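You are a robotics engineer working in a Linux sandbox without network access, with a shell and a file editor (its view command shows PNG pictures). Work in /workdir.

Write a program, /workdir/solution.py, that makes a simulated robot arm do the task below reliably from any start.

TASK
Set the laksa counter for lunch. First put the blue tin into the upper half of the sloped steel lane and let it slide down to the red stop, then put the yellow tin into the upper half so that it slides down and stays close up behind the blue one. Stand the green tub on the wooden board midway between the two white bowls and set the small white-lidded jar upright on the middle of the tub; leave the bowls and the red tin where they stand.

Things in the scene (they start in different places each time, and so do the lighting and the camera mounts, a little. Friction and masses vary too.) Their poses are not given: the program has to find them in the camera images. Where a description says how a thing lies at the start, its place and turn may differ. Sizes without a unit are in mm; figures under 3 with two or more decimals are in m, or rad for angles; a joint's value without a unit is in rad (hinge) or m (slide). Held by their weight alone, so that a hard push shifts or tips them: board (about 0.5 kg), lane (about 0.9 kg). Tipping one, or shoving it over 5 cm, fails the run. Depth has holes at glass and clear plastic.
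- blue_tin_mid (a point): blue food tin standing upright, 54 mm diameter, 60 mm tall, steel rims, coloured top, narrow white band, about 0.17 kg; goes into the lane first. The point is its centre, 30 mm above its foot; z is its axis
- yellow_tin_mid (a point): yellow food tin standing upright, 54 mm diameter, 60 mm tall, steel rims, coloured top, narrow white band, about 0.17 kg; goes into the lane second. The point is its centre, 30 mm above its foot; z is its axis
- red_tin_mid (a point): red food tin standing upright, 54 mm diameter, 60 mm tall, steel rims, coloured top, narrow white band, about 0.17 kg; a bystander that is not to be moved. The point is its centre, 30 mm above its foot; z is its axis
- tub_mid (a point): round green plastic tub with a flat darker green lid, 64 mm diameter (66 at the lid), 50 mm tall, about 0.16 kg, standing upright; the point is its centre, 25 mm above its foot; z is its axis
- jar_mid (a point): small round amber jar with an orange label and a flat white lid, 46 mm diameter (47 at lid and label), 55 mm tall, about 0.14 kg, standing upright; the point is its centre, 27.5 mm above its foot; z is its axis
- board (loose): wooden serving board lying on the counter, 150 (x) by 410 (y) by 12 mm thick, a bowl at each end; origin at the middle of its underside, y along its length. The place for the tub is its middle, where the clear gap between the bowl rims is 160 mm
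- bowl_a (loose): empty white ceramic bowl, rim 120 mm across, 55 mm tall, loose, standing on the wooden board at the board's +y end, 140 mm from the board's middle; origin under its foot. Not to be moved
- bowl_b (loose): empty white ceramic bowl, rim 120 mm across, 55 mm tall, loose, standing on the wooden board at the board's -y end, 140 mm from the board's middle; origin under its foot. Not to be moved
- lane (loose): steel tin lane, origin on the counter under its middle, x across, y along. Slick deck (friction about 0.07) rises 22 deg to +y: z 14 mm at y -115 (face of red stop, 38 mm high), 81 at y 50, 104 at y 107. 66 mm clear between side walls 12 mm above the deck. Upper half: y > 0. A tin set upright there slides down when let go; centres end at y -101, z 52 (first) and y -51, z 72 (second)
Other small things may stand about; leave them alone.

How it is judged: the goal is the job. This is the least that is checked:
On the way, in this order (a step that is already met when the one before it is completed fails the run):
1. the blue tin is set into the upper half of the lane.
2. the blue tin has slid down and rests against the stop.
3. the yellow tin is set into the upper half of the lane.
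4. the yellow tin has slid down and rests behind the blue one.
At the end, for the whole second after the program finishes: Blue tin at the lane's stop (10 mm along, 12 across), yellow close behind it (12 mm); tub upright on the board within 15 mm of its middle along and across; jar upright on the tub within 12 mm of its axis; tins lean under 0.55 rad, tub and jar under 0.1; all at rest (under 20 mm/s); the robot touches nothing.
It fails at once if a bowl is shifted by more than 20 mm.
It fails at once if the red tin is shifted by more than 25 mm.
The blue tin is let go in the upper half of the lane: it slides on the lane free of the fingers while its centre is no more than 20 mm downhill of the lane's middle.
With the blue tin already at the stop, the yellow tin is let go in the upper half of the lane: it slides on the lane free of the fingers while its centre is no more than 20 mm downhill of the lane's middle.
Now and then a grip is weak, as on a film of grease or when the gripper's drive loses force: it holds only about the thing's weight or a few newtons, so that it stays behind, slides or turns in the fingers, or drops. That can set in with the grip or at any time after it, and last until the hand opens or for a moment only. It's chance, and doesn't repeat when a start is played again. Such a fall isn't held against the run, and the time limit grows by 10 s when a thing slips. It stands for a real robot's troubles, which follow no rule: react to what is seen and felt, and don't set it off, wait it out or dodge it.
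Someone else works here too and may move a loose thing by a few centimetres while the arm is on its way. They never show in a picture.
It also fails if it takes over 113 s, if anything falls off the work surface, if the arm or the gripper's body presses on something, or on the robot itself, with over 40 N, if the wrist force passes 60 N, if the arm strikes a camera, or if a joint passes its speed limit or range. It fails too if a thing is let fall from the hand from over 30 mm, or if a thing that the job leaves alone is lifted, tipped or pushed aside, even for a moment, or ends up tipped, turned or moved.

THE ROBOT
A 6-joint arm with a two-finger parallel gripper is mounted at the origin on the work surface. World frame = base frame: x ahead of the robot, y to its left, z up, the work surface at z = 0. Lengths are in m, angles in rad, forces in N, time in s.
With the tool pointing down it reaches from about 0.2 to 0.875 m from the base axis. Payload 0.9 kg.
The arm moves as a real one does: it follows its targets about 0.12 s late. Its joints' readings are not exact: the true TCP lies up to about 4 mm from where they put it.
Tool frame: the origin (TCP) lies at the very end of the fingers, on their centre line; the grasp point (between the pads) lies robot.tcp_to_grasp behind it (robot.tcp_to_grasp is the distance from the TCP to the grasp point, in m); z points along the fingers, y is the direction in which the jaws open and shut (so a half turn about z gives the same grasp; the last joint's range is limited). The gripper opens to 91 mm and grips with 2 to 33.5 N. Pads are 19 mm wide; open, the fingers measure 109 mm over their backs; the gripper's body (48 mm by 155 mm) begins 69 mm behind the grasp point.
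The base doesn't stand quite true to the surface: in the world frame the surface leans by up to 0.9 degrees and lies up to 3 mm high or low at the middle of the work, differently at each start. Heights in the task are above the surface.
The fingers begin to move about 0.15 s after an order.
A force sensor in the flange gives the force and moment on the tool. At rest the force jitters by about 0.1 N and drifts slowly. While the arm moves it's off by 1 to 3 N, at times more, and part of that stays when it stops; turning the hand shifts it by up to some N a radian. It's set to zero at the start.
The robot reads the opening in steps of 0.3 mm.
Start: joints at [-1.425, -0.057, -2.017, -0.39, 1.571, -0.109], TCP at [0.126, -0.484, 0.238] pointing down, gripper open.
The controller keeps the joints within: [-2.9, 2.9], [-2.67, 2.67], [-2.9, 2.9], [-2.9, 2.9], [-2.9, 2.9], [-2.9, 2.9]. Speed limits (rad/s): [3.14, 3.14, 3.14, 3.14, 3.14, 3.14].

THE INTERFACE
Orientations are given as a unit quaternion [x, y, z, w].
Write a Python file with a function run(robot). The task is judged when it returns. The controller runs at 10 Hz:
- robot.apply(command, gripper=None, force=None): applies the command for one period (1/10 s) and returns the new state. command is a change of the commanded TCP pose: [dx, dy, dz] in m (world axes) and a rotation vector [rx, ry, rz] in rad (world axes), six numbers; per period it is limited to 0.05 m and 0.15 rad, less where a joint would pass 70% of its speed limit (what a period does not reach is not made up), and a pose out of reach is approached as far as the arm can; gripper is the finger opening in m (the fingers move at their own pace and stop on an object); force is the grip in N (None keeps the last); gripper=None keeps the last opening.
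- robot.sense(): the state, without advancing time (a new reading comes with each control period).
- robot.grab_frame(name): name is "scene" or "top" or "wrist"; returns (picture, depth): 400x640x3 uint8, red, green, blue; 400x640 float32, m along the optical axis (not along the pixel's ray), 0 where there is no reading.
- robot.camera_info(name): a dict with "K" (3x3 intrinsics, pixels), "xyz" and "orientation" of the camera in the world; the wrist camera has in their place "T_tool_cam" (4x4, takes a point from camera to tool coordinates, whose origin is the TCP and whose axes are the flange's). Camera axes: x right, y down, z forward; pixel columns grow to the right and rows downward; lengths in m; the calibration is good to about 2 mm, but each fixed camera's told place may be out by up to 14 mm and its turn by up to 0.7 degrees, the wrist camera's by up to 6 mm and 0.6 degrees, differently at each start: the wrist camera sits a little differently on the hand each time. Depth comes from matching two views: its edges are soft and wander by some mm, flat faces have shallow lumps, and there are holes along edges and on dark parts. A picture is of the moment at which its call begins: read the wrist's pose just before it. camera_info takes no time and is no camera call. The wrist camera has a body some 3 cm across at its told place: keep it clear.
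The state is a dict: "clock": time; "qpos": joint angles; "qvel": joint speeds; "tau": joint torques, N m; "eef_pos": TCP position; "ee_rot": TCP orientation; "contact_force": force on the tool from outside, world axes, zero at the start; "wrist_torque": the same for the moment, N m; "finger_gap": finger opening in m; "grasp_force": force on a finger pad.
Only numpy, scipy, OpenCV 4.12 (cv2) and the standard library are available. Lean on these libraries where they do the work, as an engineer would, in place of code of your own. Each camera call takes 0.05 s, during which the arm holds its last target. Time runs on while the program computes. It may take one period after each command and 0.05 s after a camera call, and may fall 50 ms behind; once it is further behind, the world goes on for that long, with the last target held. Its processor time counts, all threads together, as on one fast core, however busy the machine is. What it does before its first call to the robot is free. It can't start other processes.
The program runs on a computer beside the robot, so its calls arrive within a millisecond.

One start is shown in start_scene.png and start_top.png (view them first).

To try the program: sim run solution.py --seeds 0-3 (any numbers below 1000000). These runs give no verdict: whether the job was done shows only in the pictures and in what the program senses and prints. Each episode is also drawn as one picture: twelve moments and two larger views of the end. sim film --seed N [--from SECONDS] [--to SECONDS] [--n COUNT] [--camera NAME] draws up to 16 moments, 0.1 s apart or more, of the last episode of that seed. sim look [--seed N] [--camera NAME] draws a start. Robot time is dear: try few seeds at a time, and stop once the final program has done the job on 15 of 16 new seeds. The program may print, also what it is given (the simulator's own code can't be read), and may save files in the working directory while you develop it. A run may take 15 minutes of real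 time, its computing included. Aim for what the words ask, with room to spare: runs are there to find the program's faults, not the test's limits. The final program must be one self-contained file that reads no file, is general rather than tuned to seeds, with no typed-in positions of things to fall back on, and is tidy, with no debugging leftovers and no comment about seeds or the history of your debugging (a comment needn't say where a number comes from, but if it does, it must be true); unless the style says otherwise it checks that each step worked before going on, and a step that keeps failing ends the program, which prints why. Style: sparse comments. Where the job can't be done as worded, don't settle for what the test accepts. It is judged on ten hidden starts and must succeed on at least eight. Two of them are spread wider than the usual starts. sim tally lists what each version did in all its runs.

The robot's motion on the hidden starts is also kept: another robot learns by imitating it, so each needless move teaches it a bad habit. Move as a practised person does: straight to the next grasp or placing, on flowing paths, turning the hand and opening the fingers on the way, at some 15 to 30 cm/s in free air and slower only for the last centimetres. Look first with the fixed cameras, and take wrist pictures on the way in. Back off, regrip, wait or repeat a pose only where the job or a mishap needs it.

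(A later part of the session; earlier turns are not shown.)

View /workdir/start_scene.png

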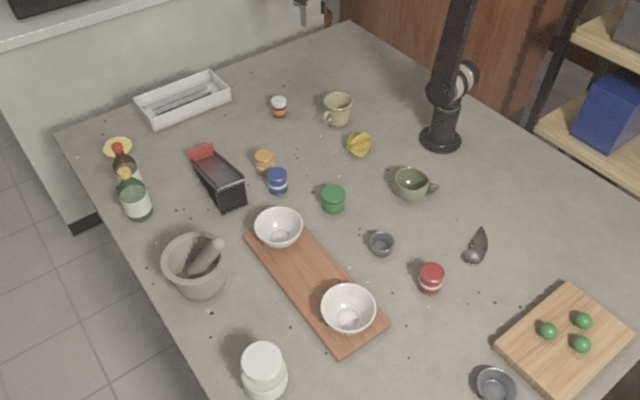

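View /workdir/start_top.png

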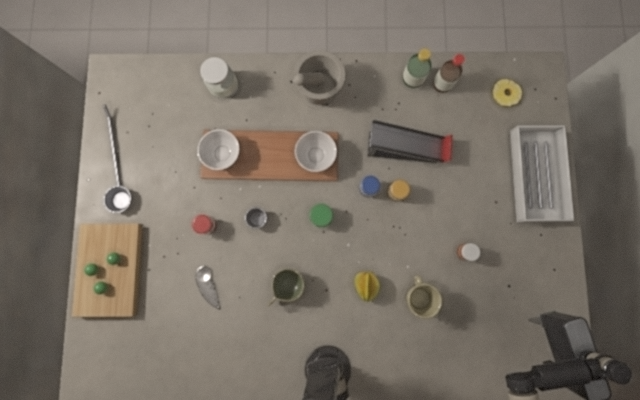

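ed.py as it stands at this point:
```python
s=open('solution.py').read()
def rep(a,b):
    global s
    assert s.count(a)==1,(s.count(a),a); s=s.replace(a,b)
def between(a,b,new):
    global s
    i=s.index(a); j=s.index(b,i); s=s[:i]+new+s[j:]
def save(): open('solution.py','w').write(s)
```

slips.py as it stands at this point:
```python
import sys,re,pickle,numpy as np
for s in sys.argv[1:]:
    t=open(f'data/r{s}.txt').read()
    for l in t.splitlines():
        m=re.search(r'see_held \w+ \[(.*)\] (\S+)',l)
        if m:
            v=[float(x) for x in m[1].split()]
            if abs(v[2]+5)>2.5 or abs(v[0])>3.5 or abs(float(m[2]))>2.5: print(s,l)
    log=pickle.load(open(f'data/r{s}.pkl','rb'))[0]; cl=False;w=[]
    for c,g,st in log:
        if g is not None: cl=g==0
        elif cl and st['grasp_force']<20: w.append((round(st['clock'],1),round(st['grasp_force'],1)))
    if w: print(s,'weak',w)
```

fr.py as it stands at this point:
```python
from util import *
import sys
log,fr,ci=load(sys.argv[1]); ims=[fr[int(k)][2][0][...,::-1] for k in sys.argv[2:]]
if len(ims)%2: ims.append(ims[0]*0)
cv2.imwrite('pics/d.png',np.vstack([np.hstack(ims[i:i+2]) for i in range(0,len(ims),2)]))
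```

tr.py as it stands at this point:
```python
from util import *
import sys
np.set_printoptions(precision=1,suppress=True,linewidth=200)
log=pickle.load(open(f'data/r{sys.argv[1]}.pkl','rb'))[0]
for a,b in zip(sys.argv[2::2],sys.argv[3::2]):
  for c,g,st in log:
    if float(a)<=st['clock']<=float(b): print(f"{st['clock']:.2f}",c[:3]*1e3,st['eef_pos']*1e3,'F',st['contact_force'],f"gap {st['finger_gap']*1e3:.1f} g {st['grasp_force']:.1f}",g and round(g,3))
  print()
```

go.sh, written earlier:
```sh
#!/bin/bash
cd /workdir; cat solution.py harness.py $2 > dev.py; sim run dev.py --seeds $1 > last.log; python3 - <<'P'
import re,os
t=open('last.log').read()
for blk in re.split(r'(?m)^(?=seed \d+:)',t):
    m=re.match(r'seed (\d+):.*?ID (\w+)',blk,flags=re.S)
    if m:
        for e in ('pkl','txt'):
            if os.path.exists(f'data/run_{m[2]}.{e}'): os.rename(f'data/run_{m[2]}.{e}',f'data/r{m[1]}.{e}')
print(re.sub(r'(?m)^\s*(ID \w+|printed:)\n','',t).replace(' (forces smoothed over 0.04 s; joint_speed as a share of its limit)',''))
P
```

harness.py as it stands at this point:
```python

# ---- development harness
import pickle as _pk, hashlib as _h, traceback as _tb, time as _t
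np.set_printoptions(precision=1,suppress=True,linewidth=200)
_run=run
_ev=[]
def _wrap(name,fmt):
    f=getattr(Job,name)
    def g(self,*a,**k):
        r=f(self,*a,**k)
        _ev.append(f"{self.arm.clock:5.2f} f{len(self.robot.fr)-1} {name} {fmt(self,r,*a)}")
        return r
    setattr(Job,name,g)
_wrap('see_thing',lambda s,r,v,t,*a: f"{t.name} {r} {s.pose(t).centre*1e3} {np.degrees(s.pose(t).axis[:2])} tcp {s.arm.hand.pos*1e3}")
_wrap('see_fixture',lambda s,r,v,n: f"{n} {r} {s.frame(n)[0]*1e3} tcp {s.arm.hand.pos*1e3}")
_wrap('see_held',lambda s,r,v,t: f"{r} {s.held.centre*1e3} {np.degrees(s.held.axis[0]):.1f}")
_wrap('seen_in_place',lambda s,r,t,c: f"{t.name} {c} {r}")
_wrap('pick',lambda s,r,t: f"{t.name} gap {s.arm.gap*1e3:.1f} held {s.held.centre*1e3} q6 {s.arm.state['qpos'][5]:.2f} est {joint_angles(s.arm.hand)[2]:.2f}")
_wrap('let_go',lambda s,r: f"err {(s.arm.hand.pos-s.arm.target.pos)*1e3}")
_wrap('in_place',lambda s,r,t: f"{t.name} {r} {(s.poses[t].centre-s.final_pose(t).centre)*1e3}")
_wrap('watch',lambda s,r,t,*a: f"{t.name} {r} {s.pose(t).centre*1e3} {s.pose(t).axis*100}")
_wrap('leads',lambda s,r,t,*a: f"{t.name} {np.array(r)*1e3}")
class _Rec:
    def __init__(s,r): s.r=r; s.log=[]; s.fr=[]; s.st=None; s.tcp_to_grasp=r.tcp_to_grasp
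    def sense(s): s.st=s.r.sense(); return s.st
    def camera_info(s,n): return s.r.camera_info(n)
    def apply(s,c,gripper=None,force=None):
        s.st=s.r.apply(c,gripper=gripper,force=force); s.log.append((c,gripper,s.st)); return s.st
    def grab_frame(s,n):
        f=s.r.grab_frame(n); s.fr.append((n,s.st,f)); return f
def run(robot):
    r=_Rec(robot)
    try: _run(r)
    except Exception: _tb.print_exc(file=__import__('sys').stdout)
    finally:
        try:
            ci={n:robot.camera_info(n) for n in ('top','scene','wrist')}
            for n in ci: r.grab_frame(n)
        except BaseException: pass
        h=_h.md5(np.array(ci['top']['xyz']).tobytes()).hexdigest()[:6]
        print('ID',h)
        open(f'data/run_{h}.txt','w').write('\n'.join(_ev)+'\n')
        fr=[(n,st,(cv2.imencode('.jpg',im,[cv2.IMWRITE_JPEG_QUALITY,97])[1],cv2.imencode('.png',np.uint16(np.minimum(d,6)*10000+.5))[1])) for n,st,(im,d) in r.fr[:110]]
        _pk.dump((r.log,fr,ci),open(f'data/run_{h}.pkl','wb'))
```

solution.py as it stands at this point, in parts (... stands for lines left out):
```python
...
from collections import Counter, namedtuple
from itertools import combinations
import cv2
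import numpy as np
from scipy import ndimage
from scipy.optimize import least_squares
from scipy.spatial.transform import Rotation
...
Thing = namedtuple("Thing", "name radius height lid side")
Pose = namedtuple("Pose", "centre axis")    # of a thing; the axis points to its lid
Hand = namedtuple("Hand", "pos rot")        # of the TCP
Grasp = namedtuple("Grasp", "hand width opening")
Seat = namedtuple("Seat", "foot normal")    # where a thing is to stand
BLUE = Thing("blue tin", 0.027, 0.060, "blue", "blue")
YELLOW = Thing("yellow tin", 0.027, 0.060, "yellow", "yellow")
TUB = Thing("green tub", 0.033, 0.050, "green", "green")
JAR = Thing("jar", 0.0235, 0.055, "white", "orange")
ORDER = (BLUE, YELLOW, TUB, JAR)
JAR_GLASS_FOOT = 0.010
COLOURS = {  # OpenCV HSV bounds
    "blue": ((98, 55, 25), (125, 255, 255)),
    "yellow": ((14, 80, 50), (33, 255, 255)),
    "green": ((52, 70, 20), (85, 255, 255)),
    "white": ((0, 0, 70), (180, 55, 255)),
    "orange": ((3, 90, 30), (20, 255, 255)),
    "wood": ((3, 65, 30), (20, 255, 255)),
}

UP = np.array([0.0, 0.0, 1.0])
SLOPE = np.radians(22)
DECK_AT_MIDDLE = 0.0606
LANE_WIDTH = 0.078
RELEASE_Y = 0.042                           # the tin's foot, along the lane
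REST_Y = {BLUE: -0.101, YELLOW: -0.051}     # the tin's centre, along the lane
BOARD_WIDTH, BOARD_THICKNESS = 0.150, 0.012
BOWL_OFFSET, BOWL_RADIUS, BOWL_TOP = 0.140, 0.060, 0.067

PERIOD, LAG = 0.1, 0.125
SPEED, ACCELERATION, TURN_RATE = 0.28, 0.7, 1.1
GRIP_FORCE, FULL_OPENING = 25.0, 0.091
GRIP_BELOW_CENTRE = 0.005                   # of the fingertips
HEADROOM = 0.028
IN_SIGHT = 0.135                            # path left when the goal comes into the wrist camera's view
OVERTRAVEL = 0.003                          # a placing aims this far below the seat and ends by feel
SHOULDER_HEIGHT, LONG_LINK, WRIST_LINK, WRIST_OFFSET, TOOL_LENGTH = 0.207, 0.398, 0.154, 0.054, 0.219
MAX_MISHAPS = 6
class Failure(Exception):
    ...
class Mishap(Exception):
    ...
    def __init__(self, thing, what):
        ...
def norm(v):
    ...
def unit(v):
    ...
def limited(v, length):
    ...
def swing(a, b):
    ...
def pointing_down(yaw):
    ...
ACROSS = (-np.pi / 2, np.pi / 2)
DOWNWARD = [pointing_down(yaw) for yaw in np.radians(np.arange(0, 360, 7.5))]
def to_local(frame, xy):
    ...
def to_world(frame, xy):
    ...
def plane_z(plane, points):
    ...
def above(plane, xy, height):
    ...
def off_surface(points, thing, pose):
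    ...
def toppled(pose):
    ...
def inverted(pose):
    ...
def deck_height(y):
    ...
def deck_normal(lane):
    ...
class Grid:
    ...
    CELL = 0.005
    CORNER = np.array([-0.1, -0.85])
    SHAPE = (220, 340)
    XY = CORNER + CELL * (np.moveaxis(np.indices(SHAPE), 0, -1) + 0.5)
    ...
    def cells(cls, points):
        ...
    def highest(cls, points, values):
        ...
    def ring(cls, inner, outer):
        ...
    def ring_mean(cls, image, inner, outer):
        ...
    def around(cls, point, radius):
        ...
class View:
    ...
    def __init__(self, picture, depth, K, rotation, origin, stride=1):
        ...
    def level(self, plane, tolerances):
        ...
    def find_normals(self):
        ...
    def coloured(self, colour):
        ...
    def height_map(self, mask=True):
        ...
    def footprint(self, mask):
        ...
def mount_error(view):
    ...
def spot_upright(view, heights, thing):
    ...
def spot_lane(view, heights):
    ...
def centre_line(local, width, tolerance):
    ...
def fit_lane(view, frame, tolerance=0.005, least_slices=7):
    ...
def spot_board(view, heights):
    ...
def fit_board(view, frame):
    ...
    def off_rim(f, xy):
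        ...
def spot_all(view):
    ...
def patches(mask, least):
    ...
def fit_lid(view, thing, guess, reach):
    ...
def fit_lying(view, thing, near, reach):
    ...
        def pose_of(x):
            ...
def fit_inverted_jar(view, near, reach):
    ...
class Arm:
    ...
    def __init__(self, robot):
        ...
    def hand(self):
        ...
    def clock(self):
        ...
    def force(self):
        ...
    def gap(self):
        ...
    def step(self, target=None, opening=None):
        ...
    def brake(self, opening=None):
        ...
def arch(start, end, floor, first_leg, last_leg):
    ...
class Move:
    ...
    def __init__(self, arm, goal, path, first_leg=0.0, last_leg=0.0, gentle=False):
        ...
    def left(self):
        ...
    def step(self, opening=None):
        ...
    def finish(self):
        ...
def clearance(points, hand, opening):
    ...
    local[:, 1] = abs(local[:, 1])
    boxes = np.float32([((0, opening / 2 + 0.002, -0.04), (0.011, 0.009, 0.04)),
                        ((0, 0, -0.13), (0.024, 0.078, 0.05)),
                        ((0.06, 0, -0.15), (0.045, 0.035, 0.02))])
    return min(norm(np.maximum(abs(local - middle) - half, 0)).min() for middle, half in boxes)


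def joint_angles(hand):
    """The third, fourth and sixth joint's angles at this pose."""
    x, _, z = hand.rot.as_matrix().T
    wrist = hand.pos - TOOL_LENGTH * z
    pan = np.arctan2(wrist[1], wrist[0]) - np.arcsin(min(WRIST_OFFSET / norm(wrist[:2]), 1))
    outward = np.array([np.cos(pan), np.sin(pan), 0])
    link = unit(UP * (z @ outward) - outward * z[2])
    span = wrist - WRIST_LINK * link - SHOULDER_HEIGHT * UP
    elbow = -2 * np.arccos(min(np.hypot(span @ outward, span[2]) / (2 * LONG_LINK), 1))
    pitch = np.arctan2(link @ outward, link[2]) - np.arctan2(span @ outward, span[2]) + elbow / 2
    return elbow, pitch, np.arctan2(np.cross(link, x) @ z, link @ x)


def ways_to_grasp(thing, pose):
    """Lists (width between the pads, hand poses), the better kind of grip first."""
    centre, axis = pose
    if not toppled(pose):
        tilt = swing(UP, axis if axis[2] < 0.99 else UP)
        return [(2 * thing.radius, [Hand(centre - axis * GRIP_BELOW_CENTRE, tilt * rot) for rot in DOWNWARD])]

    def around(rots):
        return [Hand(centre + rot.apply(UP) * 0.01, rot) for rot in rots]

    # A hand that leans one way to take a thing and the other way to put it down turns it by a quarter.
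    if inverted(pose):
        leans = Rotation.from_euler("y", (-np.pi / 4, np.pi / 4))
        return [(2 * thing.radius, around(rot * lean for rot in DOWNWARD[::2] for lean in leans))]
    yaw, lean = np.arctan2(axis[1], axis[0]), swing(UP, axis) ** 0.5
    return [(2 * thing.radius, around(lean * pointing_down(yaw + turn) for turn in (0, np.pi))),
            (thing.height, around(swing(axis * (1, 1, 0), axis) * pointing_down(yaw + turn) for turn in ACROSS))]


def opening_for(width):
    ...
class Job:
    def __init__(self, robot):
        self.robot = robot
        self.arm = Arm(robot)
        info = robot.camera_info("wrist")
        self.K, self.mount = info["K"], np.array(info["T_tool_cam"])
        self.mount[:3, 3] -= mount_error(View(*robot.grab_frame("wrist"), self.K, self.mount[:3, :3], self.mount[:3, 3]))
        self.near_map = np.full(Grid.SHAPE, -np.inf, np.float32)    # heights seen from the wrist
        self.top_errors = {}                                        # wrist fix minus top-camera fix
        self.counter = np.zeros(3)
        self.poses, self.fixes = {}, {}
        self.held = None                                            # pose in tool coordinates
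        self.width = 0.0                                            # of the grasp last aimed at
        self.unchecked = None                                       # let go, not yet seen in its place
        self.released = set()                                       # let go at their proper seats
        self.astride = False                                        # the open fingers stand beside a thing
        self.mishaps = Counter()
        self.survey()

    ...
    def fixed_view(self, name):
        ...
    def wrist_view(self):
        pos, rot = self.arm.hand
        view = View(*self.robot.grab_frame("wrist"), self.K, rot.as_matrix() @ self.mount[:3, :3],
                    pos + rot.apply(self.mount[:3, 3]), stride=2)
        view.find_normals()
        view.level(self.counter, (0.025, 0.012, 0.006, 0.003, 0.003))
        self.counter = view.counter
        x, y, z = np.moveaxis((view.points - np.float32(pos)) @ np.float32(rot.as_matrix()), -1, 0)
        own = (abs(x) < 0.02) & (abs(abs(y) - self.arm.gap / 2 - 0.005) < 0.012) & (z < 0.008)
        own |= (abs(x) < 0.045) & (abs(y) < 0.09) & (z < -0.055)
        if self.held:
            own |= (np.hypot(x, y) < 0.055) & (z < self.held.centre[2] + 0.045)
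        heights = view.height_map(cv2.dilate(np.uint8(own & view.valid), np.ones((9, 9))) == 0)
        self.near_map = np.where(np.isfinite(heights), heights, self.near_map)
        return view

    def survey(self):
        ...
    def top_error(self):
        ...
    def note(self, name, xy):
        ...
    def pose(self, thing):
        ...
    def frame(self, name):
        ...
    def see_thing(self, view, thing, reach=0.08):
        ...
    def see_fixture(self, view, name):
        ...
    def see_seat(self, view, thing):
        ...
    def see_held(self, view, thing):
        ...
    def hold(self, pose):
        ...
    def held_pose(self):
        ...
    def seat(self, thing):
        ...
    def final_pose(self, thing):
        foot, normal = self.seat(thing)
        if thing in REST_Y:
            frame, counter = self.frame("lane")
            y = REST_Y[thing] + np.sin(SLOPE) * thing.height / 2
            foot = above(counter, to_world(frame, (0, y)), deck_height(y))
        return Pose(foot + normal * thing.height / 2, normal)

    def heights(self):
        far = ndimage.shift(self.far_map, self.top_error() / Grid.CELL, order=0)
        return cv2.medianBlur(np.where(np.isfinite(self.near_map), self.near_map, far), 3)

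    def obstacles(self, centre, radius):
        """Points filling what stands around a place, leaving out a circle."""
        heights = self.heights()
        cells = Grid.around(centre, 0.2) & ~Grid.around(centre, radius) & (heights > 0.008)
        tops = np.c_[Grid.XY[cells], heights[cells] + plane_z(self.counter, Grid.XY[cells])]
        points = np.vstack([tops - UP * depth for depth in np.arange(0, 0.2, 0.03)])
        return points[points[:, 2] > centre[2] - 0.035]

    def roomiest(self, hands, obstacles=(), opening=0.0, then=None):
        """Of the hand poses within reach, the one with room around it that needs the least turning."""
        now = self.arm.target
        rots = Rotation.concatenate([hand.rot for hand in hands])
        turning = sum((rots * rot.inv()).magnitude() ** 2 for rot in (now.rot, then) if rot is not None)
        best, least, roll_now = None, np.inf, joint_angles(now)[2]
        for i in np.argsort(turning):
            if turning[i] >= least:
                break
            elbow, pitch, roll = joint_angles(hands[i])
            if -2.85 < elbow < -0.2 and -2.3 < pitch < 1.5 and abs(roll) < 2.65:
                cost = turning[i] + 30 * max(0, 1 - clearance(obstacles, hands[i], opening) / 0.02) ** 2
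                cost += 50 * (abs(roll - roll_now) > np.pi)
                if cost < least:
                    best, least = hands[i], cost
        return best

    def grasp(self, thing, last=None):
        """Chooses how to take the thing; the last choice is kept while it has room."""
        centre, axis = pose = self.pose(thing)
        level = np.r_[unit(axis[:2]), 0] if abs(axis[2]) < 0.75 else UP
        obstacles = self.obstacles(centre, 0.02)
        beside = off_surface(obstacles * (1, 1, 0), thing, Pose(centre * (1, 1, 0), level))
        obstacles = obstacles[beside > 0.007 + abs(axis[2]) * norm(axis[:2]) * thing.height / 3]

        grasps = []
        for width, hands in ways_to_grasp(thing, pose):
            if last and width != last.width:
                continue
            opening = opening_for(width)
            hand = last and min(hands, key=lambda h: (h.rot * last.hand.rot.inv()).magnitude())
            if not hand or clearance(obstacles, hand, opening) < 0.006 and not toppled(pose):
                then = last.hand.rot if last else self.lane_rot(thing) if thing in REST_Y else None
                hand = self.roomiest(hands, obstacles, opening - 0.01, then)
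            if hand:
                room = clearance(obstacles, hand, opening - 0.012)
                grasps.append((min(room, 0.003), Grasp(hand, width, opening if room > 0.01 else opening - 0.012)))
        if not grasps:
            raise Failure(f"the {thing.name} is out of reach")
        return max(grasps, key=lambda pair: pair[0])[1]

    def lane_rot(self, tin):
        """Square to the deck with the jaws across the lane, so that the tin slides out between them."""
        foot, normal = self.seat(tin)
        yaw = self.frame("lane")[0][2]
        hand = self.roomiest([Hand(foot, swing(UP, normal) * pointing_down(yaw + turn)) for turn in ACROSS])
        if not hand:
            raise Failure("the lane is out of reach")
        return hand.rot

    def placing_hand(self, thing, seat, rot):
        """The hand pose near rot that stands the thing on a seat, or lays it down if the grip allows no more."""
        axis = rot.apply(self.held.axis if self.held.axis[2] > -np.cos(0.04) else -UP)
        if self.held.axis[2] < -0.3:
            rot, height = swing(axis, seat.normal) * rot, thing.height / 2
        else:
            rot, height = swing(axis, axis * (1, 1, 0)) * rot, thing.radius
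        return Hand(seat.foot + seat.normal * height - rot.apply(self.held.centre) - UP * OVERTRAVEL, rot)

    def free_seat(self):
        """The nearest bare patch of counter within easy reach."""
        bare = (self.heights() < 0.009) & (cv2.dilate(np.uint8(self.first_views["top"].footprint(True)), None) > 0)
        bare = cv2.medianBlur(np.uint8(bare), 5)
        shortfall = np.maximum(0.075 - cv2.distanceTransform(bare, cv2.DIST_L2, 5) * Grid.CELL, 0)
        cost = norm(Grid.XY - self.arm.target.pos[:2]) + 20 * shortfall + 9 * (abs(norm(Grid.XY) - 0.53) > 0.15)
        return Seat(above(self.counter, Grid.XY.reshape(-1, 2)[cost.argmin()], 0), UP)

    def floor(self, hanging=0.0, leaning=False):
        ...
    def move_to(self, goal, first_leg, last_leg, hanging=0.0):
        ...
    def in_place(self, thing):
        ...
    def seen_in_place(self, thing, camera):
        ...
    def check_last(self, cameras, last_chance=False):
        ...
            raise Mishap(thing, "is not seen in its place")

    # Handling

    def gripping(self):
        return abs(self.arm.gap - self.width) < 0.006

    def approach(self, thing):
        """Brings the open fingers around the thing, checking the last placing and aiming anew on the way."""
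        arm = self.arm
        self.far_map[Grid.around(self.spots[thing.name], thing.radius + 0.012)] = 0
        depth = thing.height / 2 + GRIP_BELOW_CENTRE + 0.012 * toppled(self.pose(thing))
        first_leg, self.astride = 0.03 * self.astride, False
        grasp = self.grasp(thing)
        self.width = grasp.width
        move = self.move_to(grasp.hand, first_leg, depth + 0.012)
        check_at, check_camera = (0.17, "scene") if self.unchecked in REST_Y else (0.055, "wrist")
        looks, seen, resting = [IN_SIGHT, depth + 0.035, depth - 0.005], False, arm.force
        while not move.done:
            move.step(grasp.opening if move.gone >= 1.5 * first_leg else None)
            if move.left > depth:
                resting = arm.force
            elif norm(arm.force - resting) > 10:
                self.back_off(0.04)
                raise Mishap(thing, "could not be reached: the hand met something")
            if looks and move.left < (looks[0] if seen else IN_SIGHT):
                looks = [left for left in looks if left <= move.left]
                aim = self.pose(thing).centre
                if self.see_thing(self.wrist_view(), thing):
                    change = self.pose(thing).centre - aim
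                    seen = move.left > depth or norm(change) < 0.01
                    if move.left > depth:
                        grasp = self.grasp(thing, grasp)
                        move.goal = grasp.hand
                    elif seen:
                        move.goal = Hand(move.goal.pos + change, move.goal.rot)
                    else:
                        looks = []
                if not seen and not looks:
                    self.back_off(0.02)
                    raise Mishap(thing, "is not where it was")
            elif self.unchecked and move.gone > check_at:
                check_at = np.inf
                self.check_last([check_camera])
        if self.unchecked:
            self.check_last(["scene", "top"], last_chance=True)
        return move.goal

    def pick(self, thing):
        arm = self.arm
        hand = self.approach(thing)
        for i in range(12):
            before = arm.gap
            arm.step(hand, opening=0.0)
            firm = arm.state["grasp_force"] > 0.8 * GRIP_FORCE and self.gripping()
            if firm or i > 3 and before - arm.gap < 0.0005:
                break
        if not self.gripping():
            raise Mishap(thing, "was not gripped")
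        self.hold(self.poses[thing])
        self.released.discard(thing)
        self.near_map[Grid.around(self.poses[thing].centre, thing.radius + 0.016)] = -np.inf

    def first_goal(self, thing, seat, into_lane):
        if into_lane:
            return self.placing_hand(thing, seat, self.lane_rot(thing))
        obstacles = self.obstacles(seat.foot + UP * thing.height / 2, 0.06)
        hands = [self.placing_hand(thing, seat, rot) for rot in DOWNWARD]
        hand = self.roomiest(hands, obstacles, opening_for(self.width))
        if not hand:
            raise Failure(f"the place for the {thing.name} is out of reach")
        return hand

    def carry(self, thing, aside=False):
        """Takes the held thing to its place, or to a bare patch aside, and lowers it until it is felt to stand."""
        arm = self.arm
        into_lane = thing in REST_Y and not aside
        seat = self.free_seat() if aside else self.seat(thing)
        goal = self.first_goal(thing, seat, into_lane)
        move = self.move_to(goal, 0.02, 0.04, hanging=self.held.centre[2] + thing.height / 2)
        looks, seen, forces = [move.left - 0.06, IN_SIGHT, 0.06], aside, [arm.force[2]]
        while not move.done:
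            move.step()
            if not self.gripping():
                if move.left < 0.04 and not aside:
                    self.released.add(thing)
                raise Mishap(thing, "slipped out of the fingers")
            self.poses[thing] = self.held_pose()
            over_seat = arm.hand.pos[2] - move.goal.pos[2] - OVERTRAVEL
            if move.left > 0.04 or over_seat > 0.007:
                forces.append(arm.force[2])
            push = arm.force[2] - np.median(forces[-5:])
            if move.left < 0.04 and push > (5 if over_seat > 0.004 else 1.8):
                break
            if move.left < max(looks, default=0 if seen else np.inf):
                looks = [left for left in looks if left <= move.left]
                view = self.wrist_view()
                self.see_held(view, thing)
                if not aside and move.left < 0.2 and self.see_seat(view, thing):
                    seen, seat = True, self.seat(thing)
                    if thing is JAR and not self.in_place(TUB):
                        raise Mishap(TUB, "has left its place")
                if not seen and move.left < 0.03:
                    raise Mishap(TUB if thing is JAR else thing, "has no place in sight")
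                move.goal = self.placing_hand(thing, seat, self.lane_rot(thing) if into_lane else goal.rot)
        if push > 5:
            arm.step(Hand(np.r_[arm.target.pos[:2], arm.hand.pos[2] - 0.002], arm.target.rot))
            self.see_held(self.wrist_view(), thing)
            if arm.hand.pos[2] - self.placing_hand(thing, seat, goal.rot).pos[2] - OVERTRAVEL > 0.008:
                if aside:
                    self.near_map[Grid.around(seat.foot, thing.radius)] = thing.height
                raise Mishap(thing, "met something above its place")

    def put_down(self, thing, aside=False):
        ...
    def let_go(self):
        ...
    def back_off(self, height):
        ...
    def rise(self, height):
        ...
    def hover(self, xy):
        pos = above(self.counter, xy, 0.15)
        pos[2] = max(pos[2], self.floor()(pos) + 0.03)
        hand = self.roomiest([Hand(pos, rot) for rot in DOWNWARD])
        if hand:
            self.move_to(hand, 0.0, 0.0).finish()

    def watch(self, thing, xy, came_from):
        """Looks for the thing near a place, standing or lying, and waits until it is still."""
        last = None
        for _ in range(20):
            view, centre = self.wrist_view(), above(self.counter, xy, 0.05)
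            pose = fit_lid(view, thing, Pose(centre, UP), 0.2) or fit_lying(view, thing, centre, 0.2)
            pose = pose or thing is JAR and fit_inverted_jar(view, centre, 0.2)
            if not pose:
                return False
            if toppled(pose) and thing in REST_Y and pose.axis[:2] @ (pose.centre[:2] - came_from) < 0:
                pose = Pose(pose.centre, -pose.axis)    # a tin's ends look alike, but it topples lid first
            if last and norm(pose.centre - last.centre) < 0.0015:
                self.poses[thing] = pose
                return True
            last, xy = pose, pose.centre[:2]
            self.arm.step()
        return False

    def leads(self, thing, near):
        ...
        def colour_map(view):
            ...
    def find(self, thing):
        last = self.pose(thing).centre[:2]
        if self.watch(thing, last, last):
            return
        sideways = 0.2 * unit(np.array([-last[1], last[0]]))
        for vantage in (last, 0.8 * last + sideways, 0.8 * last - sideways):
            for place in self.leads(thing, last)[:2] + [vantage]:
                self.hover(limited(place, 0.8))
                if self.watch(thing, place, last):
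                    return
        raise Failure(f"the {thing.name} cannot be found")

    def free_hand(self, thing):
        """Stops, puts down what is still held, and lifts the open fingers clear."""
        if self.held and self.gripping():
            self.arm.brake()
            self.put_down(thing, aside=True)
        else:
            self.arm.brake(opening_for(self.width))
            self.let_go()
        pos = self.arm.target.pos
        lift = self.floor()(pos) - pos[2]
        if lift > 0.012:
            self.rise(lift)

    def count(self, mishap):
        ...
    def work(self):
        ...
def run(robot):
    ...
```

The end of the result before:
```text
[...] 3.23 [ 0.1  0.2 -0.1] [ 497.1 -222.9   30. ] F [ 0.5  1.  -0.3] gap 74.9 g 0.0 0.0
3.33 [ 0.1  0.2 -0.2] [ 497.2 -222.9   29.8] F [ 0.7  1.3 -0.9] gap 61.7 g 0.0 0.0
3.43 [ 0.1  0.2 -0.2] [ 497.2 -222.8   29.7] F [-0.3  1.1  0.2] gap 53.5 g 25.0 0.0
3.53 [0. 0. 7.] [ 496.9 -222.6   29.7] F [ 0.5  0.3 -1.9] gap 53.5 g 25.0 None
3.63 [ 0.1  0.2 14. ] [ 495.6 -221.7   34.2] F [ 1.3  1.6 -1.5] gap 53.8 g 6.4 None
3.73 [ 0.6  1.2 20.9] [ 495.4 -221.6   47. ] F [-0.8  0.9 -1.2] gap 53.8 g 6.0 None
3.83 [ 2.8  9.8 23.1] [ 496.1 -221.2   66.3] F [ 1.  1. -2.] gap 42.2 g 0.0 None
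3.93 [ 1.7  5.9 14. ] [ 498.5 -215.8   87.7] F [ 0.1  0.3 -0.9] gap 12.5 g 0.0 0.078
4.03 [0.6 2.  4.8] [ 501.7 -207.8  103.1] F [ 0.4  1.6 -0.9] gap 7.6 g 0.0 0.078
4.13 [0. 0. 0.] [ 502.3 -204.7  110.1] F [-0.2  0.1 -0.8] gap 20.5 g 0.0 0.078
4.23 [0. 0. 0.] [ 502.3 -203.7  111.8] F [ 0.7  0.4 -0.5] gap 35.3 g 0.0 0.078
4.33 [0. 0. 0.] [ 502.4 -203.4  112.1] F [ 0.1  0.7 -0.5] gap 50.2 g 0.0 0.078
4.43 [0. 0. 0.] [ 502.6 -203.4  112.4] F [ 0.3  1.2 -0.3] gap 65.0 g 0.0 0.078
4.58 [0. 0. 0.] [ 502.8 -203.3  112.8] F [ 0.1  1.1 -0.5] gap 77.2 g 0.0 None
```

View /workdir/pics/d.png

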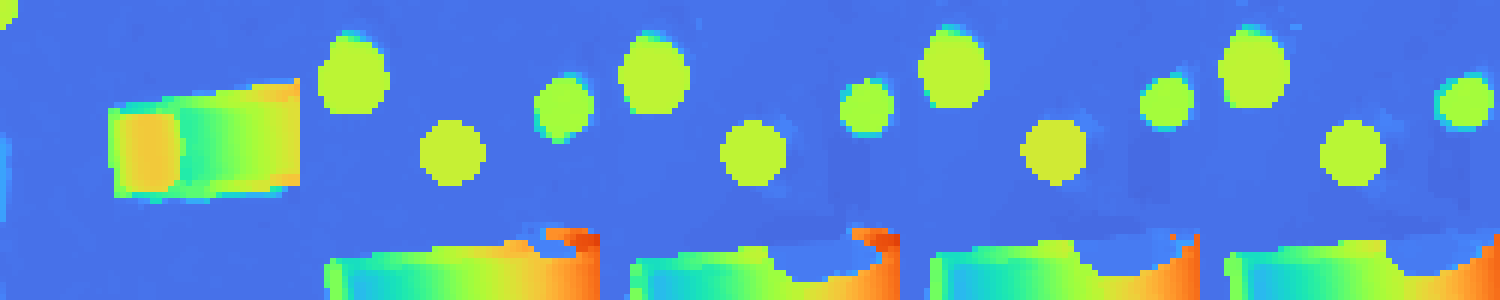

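```bash
cd /workdir; python3 - <<'E'
from ed import *
between('    def heights(self)','    def obstacles','''    def heights(self):
        """Map of what stands on the counter. A wrist view under the lane or another tall thing does not erase it."""
        far = ndimage.shift(self.far_map, self.top_error() / Grid.CELL, order=0)
        heights = np.where(np.isfinite(self.near_map), np.maximum(self.near_map, far * (far > 0.12)), far)
        local = to_local(self.frame("lane")[0], Grid.XY)
        lane = (abs(local) < (LANE_WIDTH / 2, 0.118)).all(axis=-1)
        heights[lane] = np.maximum(heights[lane], np.maximum(deck_height(local[lane, 1]) + WALL_HEIGHT, STOP_HEIGHT))
        return cv2.medianBlur(heights, 3)

''')
rep("far * (far > 0.12)","far * (far > 0.075)")
rep("LANE_WIDTH = 0.078\n","LANE_WIDTH, WALL_HEIGHT, STOP_HEIGHT = 0.078, 0.012, 0.038\n")
between('    def roomiest(','    def grasp(self','')
rep('''def ways_to_grasp(''','''def roomiest(hands, start, obstacles=(), opening=0.0, then=None):
    """Of the hand poses within reach from start, the one with room around it that needs the least turning."""
    rots = Rotation.concatenate([hand.rot for hand in hands])
    turning = sum((rots * rot.inv()).magnitude() ** 2 for rot in (start.rot, then) if rot is not None)
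    best, least, first_roll = None, np.inf, joint_angles(start)[2]
    for i in np.argsort(turning):
        if turning[i] >= least:
            break
        elbow, pitch, roll = joint_angles(hands[i])
        if -2.88 < elbow < -0.2 and -2.3 < pitch < 1.5 and abs(roll) < 2.65 and abs(roll - first_roll) < np.pi:
            cost = turning[i] + 30 * max(0, 1 - clearance(obstacles, hands[i], opening) / 0.02) ** 2
            if cost < least:
                best, least = hands[i], cost
    return best


def ways_to_grasp(''')
rep("self.roomiest(hands, obstacles, opening - 0.01, then)","roomiest(hands, self.arm.target, obstacles, opening - 0.01, then)")
rep('''        hand = self.roomiest([Hand(foot, swing(UP, normal) * pointing_down(yaw + turn)) for turn in ACROSS])
''','''        hands = [Hand(foot, swing(UP, normal) * pointing_down(yaw + turn)) for turn in ACROSS]
        hand = roomiest(hands, self.arm.target)
''')
rep("self.roomiest([Hand(pos, rot) for rot in DOWNWARD])","roomiest([Hand(pos, rot) for rot in DOWNWARD], self.arm.target)")
between("        obstacles = self.obstacles(seat.foot","        if not hand:\n            raise Failure(f\"the place",'''        obstacles, opening = self.obstacles(seat.foot + UP * thing.height / 2, 0.06), opening_for(self.width)

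        def leaves_room_to_regrip(hand):
            centre, axis = hand.rot.apply(self.held)
            regrip = roomiest(ways_to_grasp(thing, Pose(hand.pos + centre, axis))[0][1], hand, obstacles, opening)
            return regrip and clearance(obstacles, regrip, opening) > 0.014

        hands = [self.placing_hand(thing, seat, rot) for rot in DOWNWARD]
        if not self.can_stand():
            hands = list(filter(leaves_room_to_regrip, hands[::2])) or hands
        hand = roomiest(hands, self.arm.target, obstacles, opening)
''')
rep("        if self.held.axis[2] < -0.3:\n","        if self.can_stand():\n")
rep("    def placing_hand(","    def can_stand(self):\n        return self.held.axis[2] < -0.3\n\n    def placing_hand(")
rep("arm.step(hand, opening=0.0)","arm.step(hand, opening=self.width - 0.02)")
rep('''        """The nearest bare patch of counter within easy reach."""
''','''        """Where the held thing stood, if that is still below it, or else the nearest bare patch of counter."""
        if self.home and norm((self.home.foot - self.arm.target.pos)[:2]) < 0.06:
            return self.home
''')
rep('''        self.hold(self.poses[thing])
        self.released.discard(thing)
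        self.near_map[Grid.around(self.poses[thing].centre, thing.radius + 0.016)] = -np.inf
''','''        centre, axis = pose = self.poses[thing]
        self.hold(pose)
        self.home = Seat(centre - UP * thing.height / 2, UP) if axis[2] > 0.99 else None
        self.released.discard(thing)
        self.near_map[Grid.around(centre, thing.radius + 0.016)] = -np.inf
''')
rep("        self.width = 0.0   ","        self.home = None                                            # seat the held thing was taken from\n        self.width = 0.0   ")
rep('''        move = self.move_to(goal, 0.02, 0.04, hanging=self.held.centre[2] + thing.height / 2)
        looks, seen, forces = [move.left - 0.06, IN_SIGHT, 0.06], aside, [arm.force[2]]
''','''        move = self.move_to(goal, 0.0 if aside and self.home else 0.02, 0.04, self.held.centre[2] + thing.height / 2)
        looks, seen, forces = [move.left - 0.06, IN_SIGHT, 0.06], aside, [arm.force[2]]
''')
rep('''                self.see_held(view, thing)
                if not aside and move.left''','''                self.see_held(view, thing)
                if not aside and move.gone < 0.1 and self.slipping():
                    raise Mishap(thing, "is slipping and is put back")
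                if not aside and move.left''')
rep('''    def approach(self''','''    def slipping(self):
        return self.held.centre[2] + GRIP_BELOW_CENTRE > 0.01 or self.arm.state["grasp_force"] < 0.3 * GRIP_FORCE

    def approach(self''')
rep('''        if self.held and self.gripping():
            self.arm.brake()
            self.put_down(thing, aside=True)
        else:
            self.arm.brake(opening_for(self.width))
''','''        self.arm.brake(None if self.held and self.gripping() else opening_for(self.width))
        if self.held and self.gripping():
            self.put_down(thing, aside=True)
        else:
''')
rep('''                if aside:
                    self.near_map''','''                if aside:
                    self.home = None
                    self.near_map''')
save()
E
sed -i 's/aside=None/aside=False/' x_drop.py; ./go.sh 18-19 x_drop.py | grep -v drawn; ./go.sh 21-22 x_drop.py | grep -v drawn;  sim tally | tail -2; python3 slips.py 21
```

```text
seed 18: ran (10.56 s, 0.21 s of it while the program computed)
  peaks: {'wrist_N': 3.82, 'joint_speed': 0.32}; upsets: ['blue_tin was moved 35 mm at 1.4 s']
    inject blue tin 5.1 0.74
    5.5 s: the blue tin slipped out of the fingers
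    9.0 s: the blue tin has toppled and is being turned back
    Stopped: the place for the blue tin is out of reach.
seed 19: ran (46.94 s, 0.54 s of it while the program computed)
  peaks: {'wrist_N': 6.98, 'joint_speed': 0.45}
    inject blue tin 4.8 0.52
    5.3 s: the blue tin slipped out of the fingers
    inject jar 25.1 0.41
    25.6 s: the jar slipped out of the fingers
    28.7 s: the jar has toppled and is being turned back
    35.0 s: the jar has toppled and is being turned back
    The counter is set.
2 run

seed 21: stopped at 60.97 s: the arm or the gripper's body pressed on something with over 40 N (arm forearm on red_tin_c0) (60.97 s, 0.19 s of it while the program computed)
  peaks: {'wrist_N': 20.78, 'joint_speed': 0.64}
    Traceback (most recent call last):
      File "/workdir/dev.py", line 1173, in run
        try: _run(r)
             ~~~~^^^
      File "/workdir/dev.py", line 1137, in run
        Job(robot).work()
        ~~~~~~~~~~~~~~~^^
      File "/workdir/dev.py", line 1123, in work
        self.put_down(thing, aside=True)
        ~~~~~~~~~~~~~^^^^^^^^^^^^^^^^^^^
      File "/workdir/dev.py", line 1010, in put_down
        self.carry(thing, aside)
        ~~~~~~~~~~^^^^^^^^^^^^^^
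      File "/workdir/dev.py", line 1204, in _c
        return _carry(self,thing,aside)
      File "/workdir/dev.py", line 975, in carry
        move.step()
        ~~~~~~~~~^^
      File "/workdir/dev.py", line 546, in step
        self.arm.step(Hand(pos, Rotation.from_rotvec(self.twist) * turn * self.first_rot), opening)
        ~~~~~~~~~~~~~^^^^^^^^^^^^^^^^^^^^^^^^^^^^^^^^^^^^^^^^^^^^^^^^^^^^^^^^^^^^^^^^^^^^^^^^^^^^^^
      File "/workdir/dev.py", line 458, in step
        self.state = self.robot.apply(np.r_[shift, turn], gripper=opening, force=GRIP_FORCE)
                     ~~~~~~~~~~~~~~~~^^^^^^^^^^^^^^^^^^^^^^^^^^^^^^^^^^^^^^^^^^^^^^^^^^^^^^^
      File "/workdir/dev.py", line 1168, in apply
        s.st=s.r.apply(c,gripper=gripper,force=force); s.log.append((c,gripper,s.st)); return s.st
             ~~~~~~~~~^^^^^^^^^^^^^^^^^^^^^^^^^^^^^^^
    Over: ended
    
    During handling of the above exception, another exception occurred:
    
    Traceback (most recent call last):
      File "/workdir/dev.py", line 1180, in run
        h=_h.md5(np.array(ci['top']['xyz']).tobytes()).hexdigest()[:6]
                          ^^
    UnboundLocalError: cannot access local variable 'ci' where it is not associated with a value
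    inject blue tin 7.8 0.74
    8.3 s: the blue tin slipped out of the fingers
    12.5 s: the blue tin slipped out of the fingers
    12.9 s: the blue tin slipped out of the fingers
    16.0 s: the blue tin slipped out of the fingers
    16.4 s: the blue tin slipped out of the fingers
    inject green tub 32.9 0.81
    33.5 s: the green tub slipped out of the fingers
    inject jar 44.5 0.90
    45.1 s: the jar slipped out of the fingers
    50.2 s: the jar has toppled and is being turned back
    57.9 s: the jar has toppled and is being turned back
seed 22: ran (25.04 s, 0.39 s of it while the program computed)
  peaks: {'wrist_N': 27.49, 'joint_speed': 0.36}
    inject blue tin 5.1 0.35
    5.5 s: the blue tin slipped out of the fingers
    9.7 s: the blue tin could not be reached: the hand met something
    13.2 s: the blue tin could not be reached: the hand met something
    15.3 s: the blue tin could not be reached: the hand met something
    17.6 s: the blue tin could not be reached: the hand met something
    19.8 s: the blue tin could not be reached: the hand met something
    23.4 s: the blue tin could not be reached: the hand met something
    Stopped: the blue tin could not be reached: the hand met something, after 6 earlier mishaps with it.
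2 run

version 11, dev.py: 4 runs, on seeds 18-19,21-22; peak wrist force 28 N, highest fall 106 mm, largest shift of a thing to be left alone 1 mm
The program as it stands hasn't run.
Traceback (most recent call last):
  File "/workdir/slips.py", line 3, in <module>
    t=open(f'data/r{s}.txt').read()
      ~~~~^^^^^^^^^^^^^^^^^^
FileNotFoundError: [Errno 2] No such file or directory: 'data/r21.txt'
```

```bash
cd /workdir; python3 - <<'E'
h=open('harness.py').read()
h=h.replace("""            ci={n:robot.camera_info(n) for n in ('top','scene','wrist')}\n""","").replace("    r=_Rec(robot)\n","    r=_Rec(robot)\n    ci={n:robot.camera_info(n) for n in ('top','scene','wrist')}\n").replace("print_exc(file","print_exc(limit=-4,file")
open('harness.py','w').write(h)
E
awk '$1>5 && $1<16' data/r22.txt | cut -c1-130; python3 fr.py 22 $(grep -m1 'watch.*True' data/r22.txt | awk '{k=substr($2,2); print k, k+2, k+3, -3}'); python3 tr.py 22 8.5 9.2
```

View /workdir/pics/d.png

```text
 5.40 f7 see_held None [-0.8 -0.  -3.7] -0.5
 5.40 f7 see_fixture lane True [670.2 254.2 105.6] tcp [593.7 230.3 142.2]
 6.05 f7 let_go err [-0.3  0.2  0.3]
 6.05 f8 watch blue tin False [593.7 230.2 146. ] [  1.3 -22.4  97.5]
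 6.05 f10 leads blue tin [[599.1 292.1]
 7.35 f12 watch blue tin True [608.3 306.9  29.1] [ 4.3 99.9 -0.6]
 7.35 f12 in_place blue tin False [-72.6 153.1 -26. ]
 7.60 f13 see_thing blue tin False [608.3 306.9  29.1] [ 2.5 57.2] tcp [602.7 290.1 164.3]
 7.75 f14 see_thing blue tin False [608.3 306.9  29.1] [ 2.5 57.2] tcp [603.9 295.5 153.8]
 7.90 f15 see_thing blue tin False [608.3 306.9  29.1] [ 2.5 57.2] tcp [605.1 297.5 149.6]
 8.05 f16 see_thing blue tin True [607.3 306.9  28.8] [ 2.5 57.2] tcp [606.4 297.6 146. ]
 8.70 f17 see_thing blue tin True [607.2 306.9  27.8] [ 2.3 57.2] tcp [606.9 301.4 107.7]
 9.85 f17 let_go err [-1.4  1.2 -2.5]
10.40 f19 watch blue tin True [606.7 305.9  28.3] [ -6.2 -99.8   0.4]
10.40 f19 in_place blue tin False [-74.2 152.2 -26.8]
10.85 f20 see_thing blue tin True [607.  305.9  28.5] [ -3.  -57.2] tcp [611.5 309.1 152.7]
12.30 f21 see_thing blue tin True [608.2 305.9  28.1] [ -2.4 -57.2] tcp [608.9 311.4 108.8]
13.35 f21 let_go err [-1.4  1.  -2.5]
14.00 f23 watch blue tin True [608.3 302.6  28.4] [ -4.4 -99.9   1.3]
14.00 f23 in_place blue tin False [-72.6 148.8 -26.7]
14.15 f24 see_thing blue tin True [608.  302.6  28.4] [ -2.3 -57.2] tcp [607.2 313.1 145.4]
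14.50 f25 see_thing blue tin True [607.7 302.7  28.2] [ -2.6 -57.2] tcp [610.  308.7 110.4]
15.55 f25 let_go err [-0.8  0.4 -2.4]
8.50 [-0.   0.2 -8.9] [606.8 299.8 130.5] F [-0.9 -1.   1.1] gap 66.0 g 0.0 0.066
8.60 [  0.   -0.  -15.9] [606.3 301.5 121.7] F [-0.6  0.5  2.2] gap 66.0 g 0.0 0.066
8.70 [  0.1  -0.3 -22.9] [606.9 301.4 107.7] F [-1.  -0.6  2.1] gap 66.0 g 0.0 0.066
8.85 [ -0.1  -0.2 -18.2] [609.1 299.4  86.1] F [-0.5 -4.9 10. ] gap 66.0 g 3.5 0.066
8.95 [ -0.3   0.1 -12.9] [618.  296.4  82.6] F [-3.8 -8.3 26.9] gap 66.0 g 13.5 0.066
9.05 [ 9.5 -3.  29.4] [622.4 295.5  81.6] F [-5.3 -7.8 26.2] gap 66.0 g 12.8 None
9.15 [0. 0. 7.] [620.5 294.7  83.4] F [ 0.2 -0.4  4.2] gap 66.0 g 1.4 None
```

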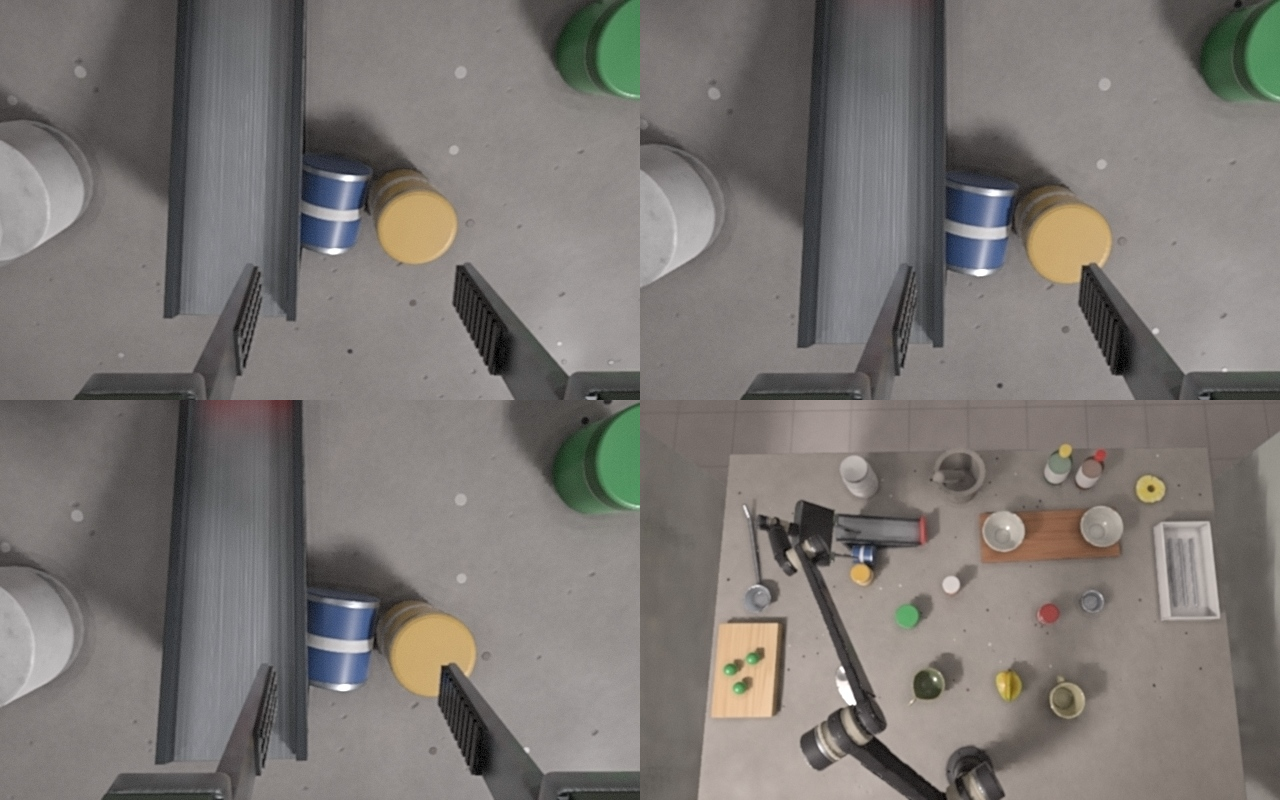

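```bash
cd /workdir; python3 - <<'E'
from ed import *
import ed
rep('''def joint_angles(hand):
    """The third, fourth and sixth joint's angles at this pose."""''','''def posture(hand):
    """The third, fourth and sixth joint's angles at this pose, and the height of the forearm's end."""''')
rep("np.arctan2(np.cross(link, x) @ z, link @ x)\n","np.arctan2(np.cross(link, x) @ z, link @ x), span[2] + SHOULDER_HEIGHT\n")
rep("joint_angles(start)","posture(start)")
rep('''        elbow, pitch, roll = joint_angles(hands[i])
        if -2.88 < elbow < -0.2 and -2.3 < pitch < 1.5 and abs(roll) < 2.65 and abs(roll - first_roll) < np.pi:
''','''        elbow, pitch, roll, forearm = posture(hands[i])
        in_range = -2.88 < elbow < -0.2 and -2.3 < pitch < 1.5 and abs(roll) < 2.65
        if in_range and abs(roll - first_roll) < np.pi and forearm > 0.165:
''')
rep('''    return [(2 * thing.radius, around(lean * pointing_down(yaw + turn) for turn in (0, np.pi))),
            (thing.height, around(swing(axis * (1, 1, 0), axis) * pointing_down(yaw + turn) for turn in ACROSS))]
''','''    by_sides = around(lean * pointing_down(yaw + turn) for turn in (0, np.pi))
    rots = [swing(axis * (1, 1, 0), axis) * pointing_down(yaw + turn) for turn in ACROSS]
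    by_ends = [Hand(centre + rot.apply((x, 0, 0)), rot) for rot in rots for x in (0, -0.008, 0.008)]
    return [(2 * thing.radius, by_sides), (thing.height, by_ends)]
''')
rep("np.argsort(turning):",'np.argsort(turning, kind="stable"):')
rep('''            hand = last and min(hands, key=lambda h: (h.rot * last.hand.rot.inv()).magnitude())
''','''            hand = last and min(hands, key=lambda h: (h.rot * last.hand.rot.inv()).magnitude() + norm(h.pos - last.hand.pos))
''')
rep('''                grasps.append((min(room, 0.003), Grasp(hand, width, opening if room > 0.01 else opening - 0.012)))
        if not grasps:
            raise Failure(f"the {thing.name} is out of reach")
        return max(grasps, key=lambda pair: pair[0])[1]
''','''                grasp = Grasp(hand, width, opening if room > 0.01 else opening - 0.012)
                if room > 0.003:
                    break
        if not grasp:
            raise Failure(f"the {thing.name} is out of reach")
        return grasp
''')
rep("        grasps = []\n","        grasp = None\n")
rep("    def watch(self, thing, xy, came_from):","    def watch(self, thing, xy):")
rep('''        last = None
        for _ in range(20):''','''        before, last = self.pose(thing), None
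        for _ in range(20):''')
between("            if toppled(pose) and thing in REST_Y","            if last and norm",'''            if toppled(pose) and thing in REST_Y:    # a tin's ends look alike: take it to have toppled lid first
                lidward = before.axis if toppled(before) else (pose.centre - before.centre) * (1, 1, 0)
                pose = Pose(pose.centre, pose.axis * np.copysign(1, pose.axis @ lidward))
''')
rep("self.watch(thing, last, last)","self.watch(thing, last)"); rep("self.watch(thing, place, last)","self.watch(thing, place)")
rep("abs(self.arm.gap - self.width) < 0.006","abs(self.arm.gap + 0.001 - self.width) < 0.005")
save()
E
sed -i 's/joint_angles/posture/' harness.py; ./go.sh 18 x_drop.py | grep -v drawn; ./go.sh 21-23 x_drop.py | grep -v drawn;  sim tally | tail -2
```

```text
seed 18: ran (10.58 s, 0.23 s of it while the program computed)
  peaks: {'wrist_N': 4.23, 'joint_speed': 0.32}; upsets: ['blue_tin was moved 35 mm at 1.4 s']
    inject blue tin 5.1 0.74
    5.5 s: the blue tin slipped out of the fingers
    9.1 s: the blue tin has toppled and is being turned back
    Stopped: the place for the blue tin is out of reach.
1 run

seed 21: ran (63.61 s, 0.71 s of it while the program computed)
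  peaks: {'wrist_N': 10.45, 'joint_speed': 0.7}
    inject blue tin 7.8 0.74
    8.3 s: the blue tin slipped out of the fingers
    inject green tub 26.2 0.81
    26.8 s: the green tub slipped out of the fingers
    inject jar 37.0 0.90
    37.6 s: the jar slipped out of the fingers
    44.5 s: the jar is not where it was
    Stopped: the jar cannot be found.
seed 22: ran (20.92 s, 0.37 s of it while the program computed)
  peaks: {'wrist_N': 25.88, 'joint_speed': 0.36}
    inject blue tin 5.1 0.35
    5.5 s: the blue tin slipped out of the fingers
    11.5 s: the blue tin could not be reached: the hand met something
    14.9 s: the blue tin has toppled and is being turned back
    19.3 s: the blue tin has toppled and is being turned back
    Stopped: the place for the blue tin is out of reach.
seed 23: ran (70.86 s, 0.71 s of it while the program computed)
  peaks: {'wrist_N': 7.35, 'joint_speed': 0.44}; upsets: ['blue_tin was moved 27 mm at 1.1 s']
    inject yellow tin 10.4 0.33
    10.9 s: the yellow tin slipped out of the fingers
    15.0 s: the yellow tin is not where it was
    17.4 s: the yellow tin has toppled and is being turned back
    27.4 s: the yellow tin has no place in sight
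    32.7 s: the yellow tin slipped out of the fingers
    33.1 s: the yellow tin slipped out of the fingers
    inject green tub 41.1 0.44
    41.6 s: the green tub slipped out of the fingers
    inject jar 49.9 0.57
    50.5 s: the jar slipped out of the fingers
    53.2 s: the jar has toppled and is being turned back
    58.8 s: the jar has toppled and is being turned back
    The counter is set.
3 run

version 12, dev.py: 4 runs, on seeds 18,21-23; peak wrist force 26 N, highest fall 569 mm, largest shift of a thing to be left alone 3 mm
The program as it stands hasn't run.
```

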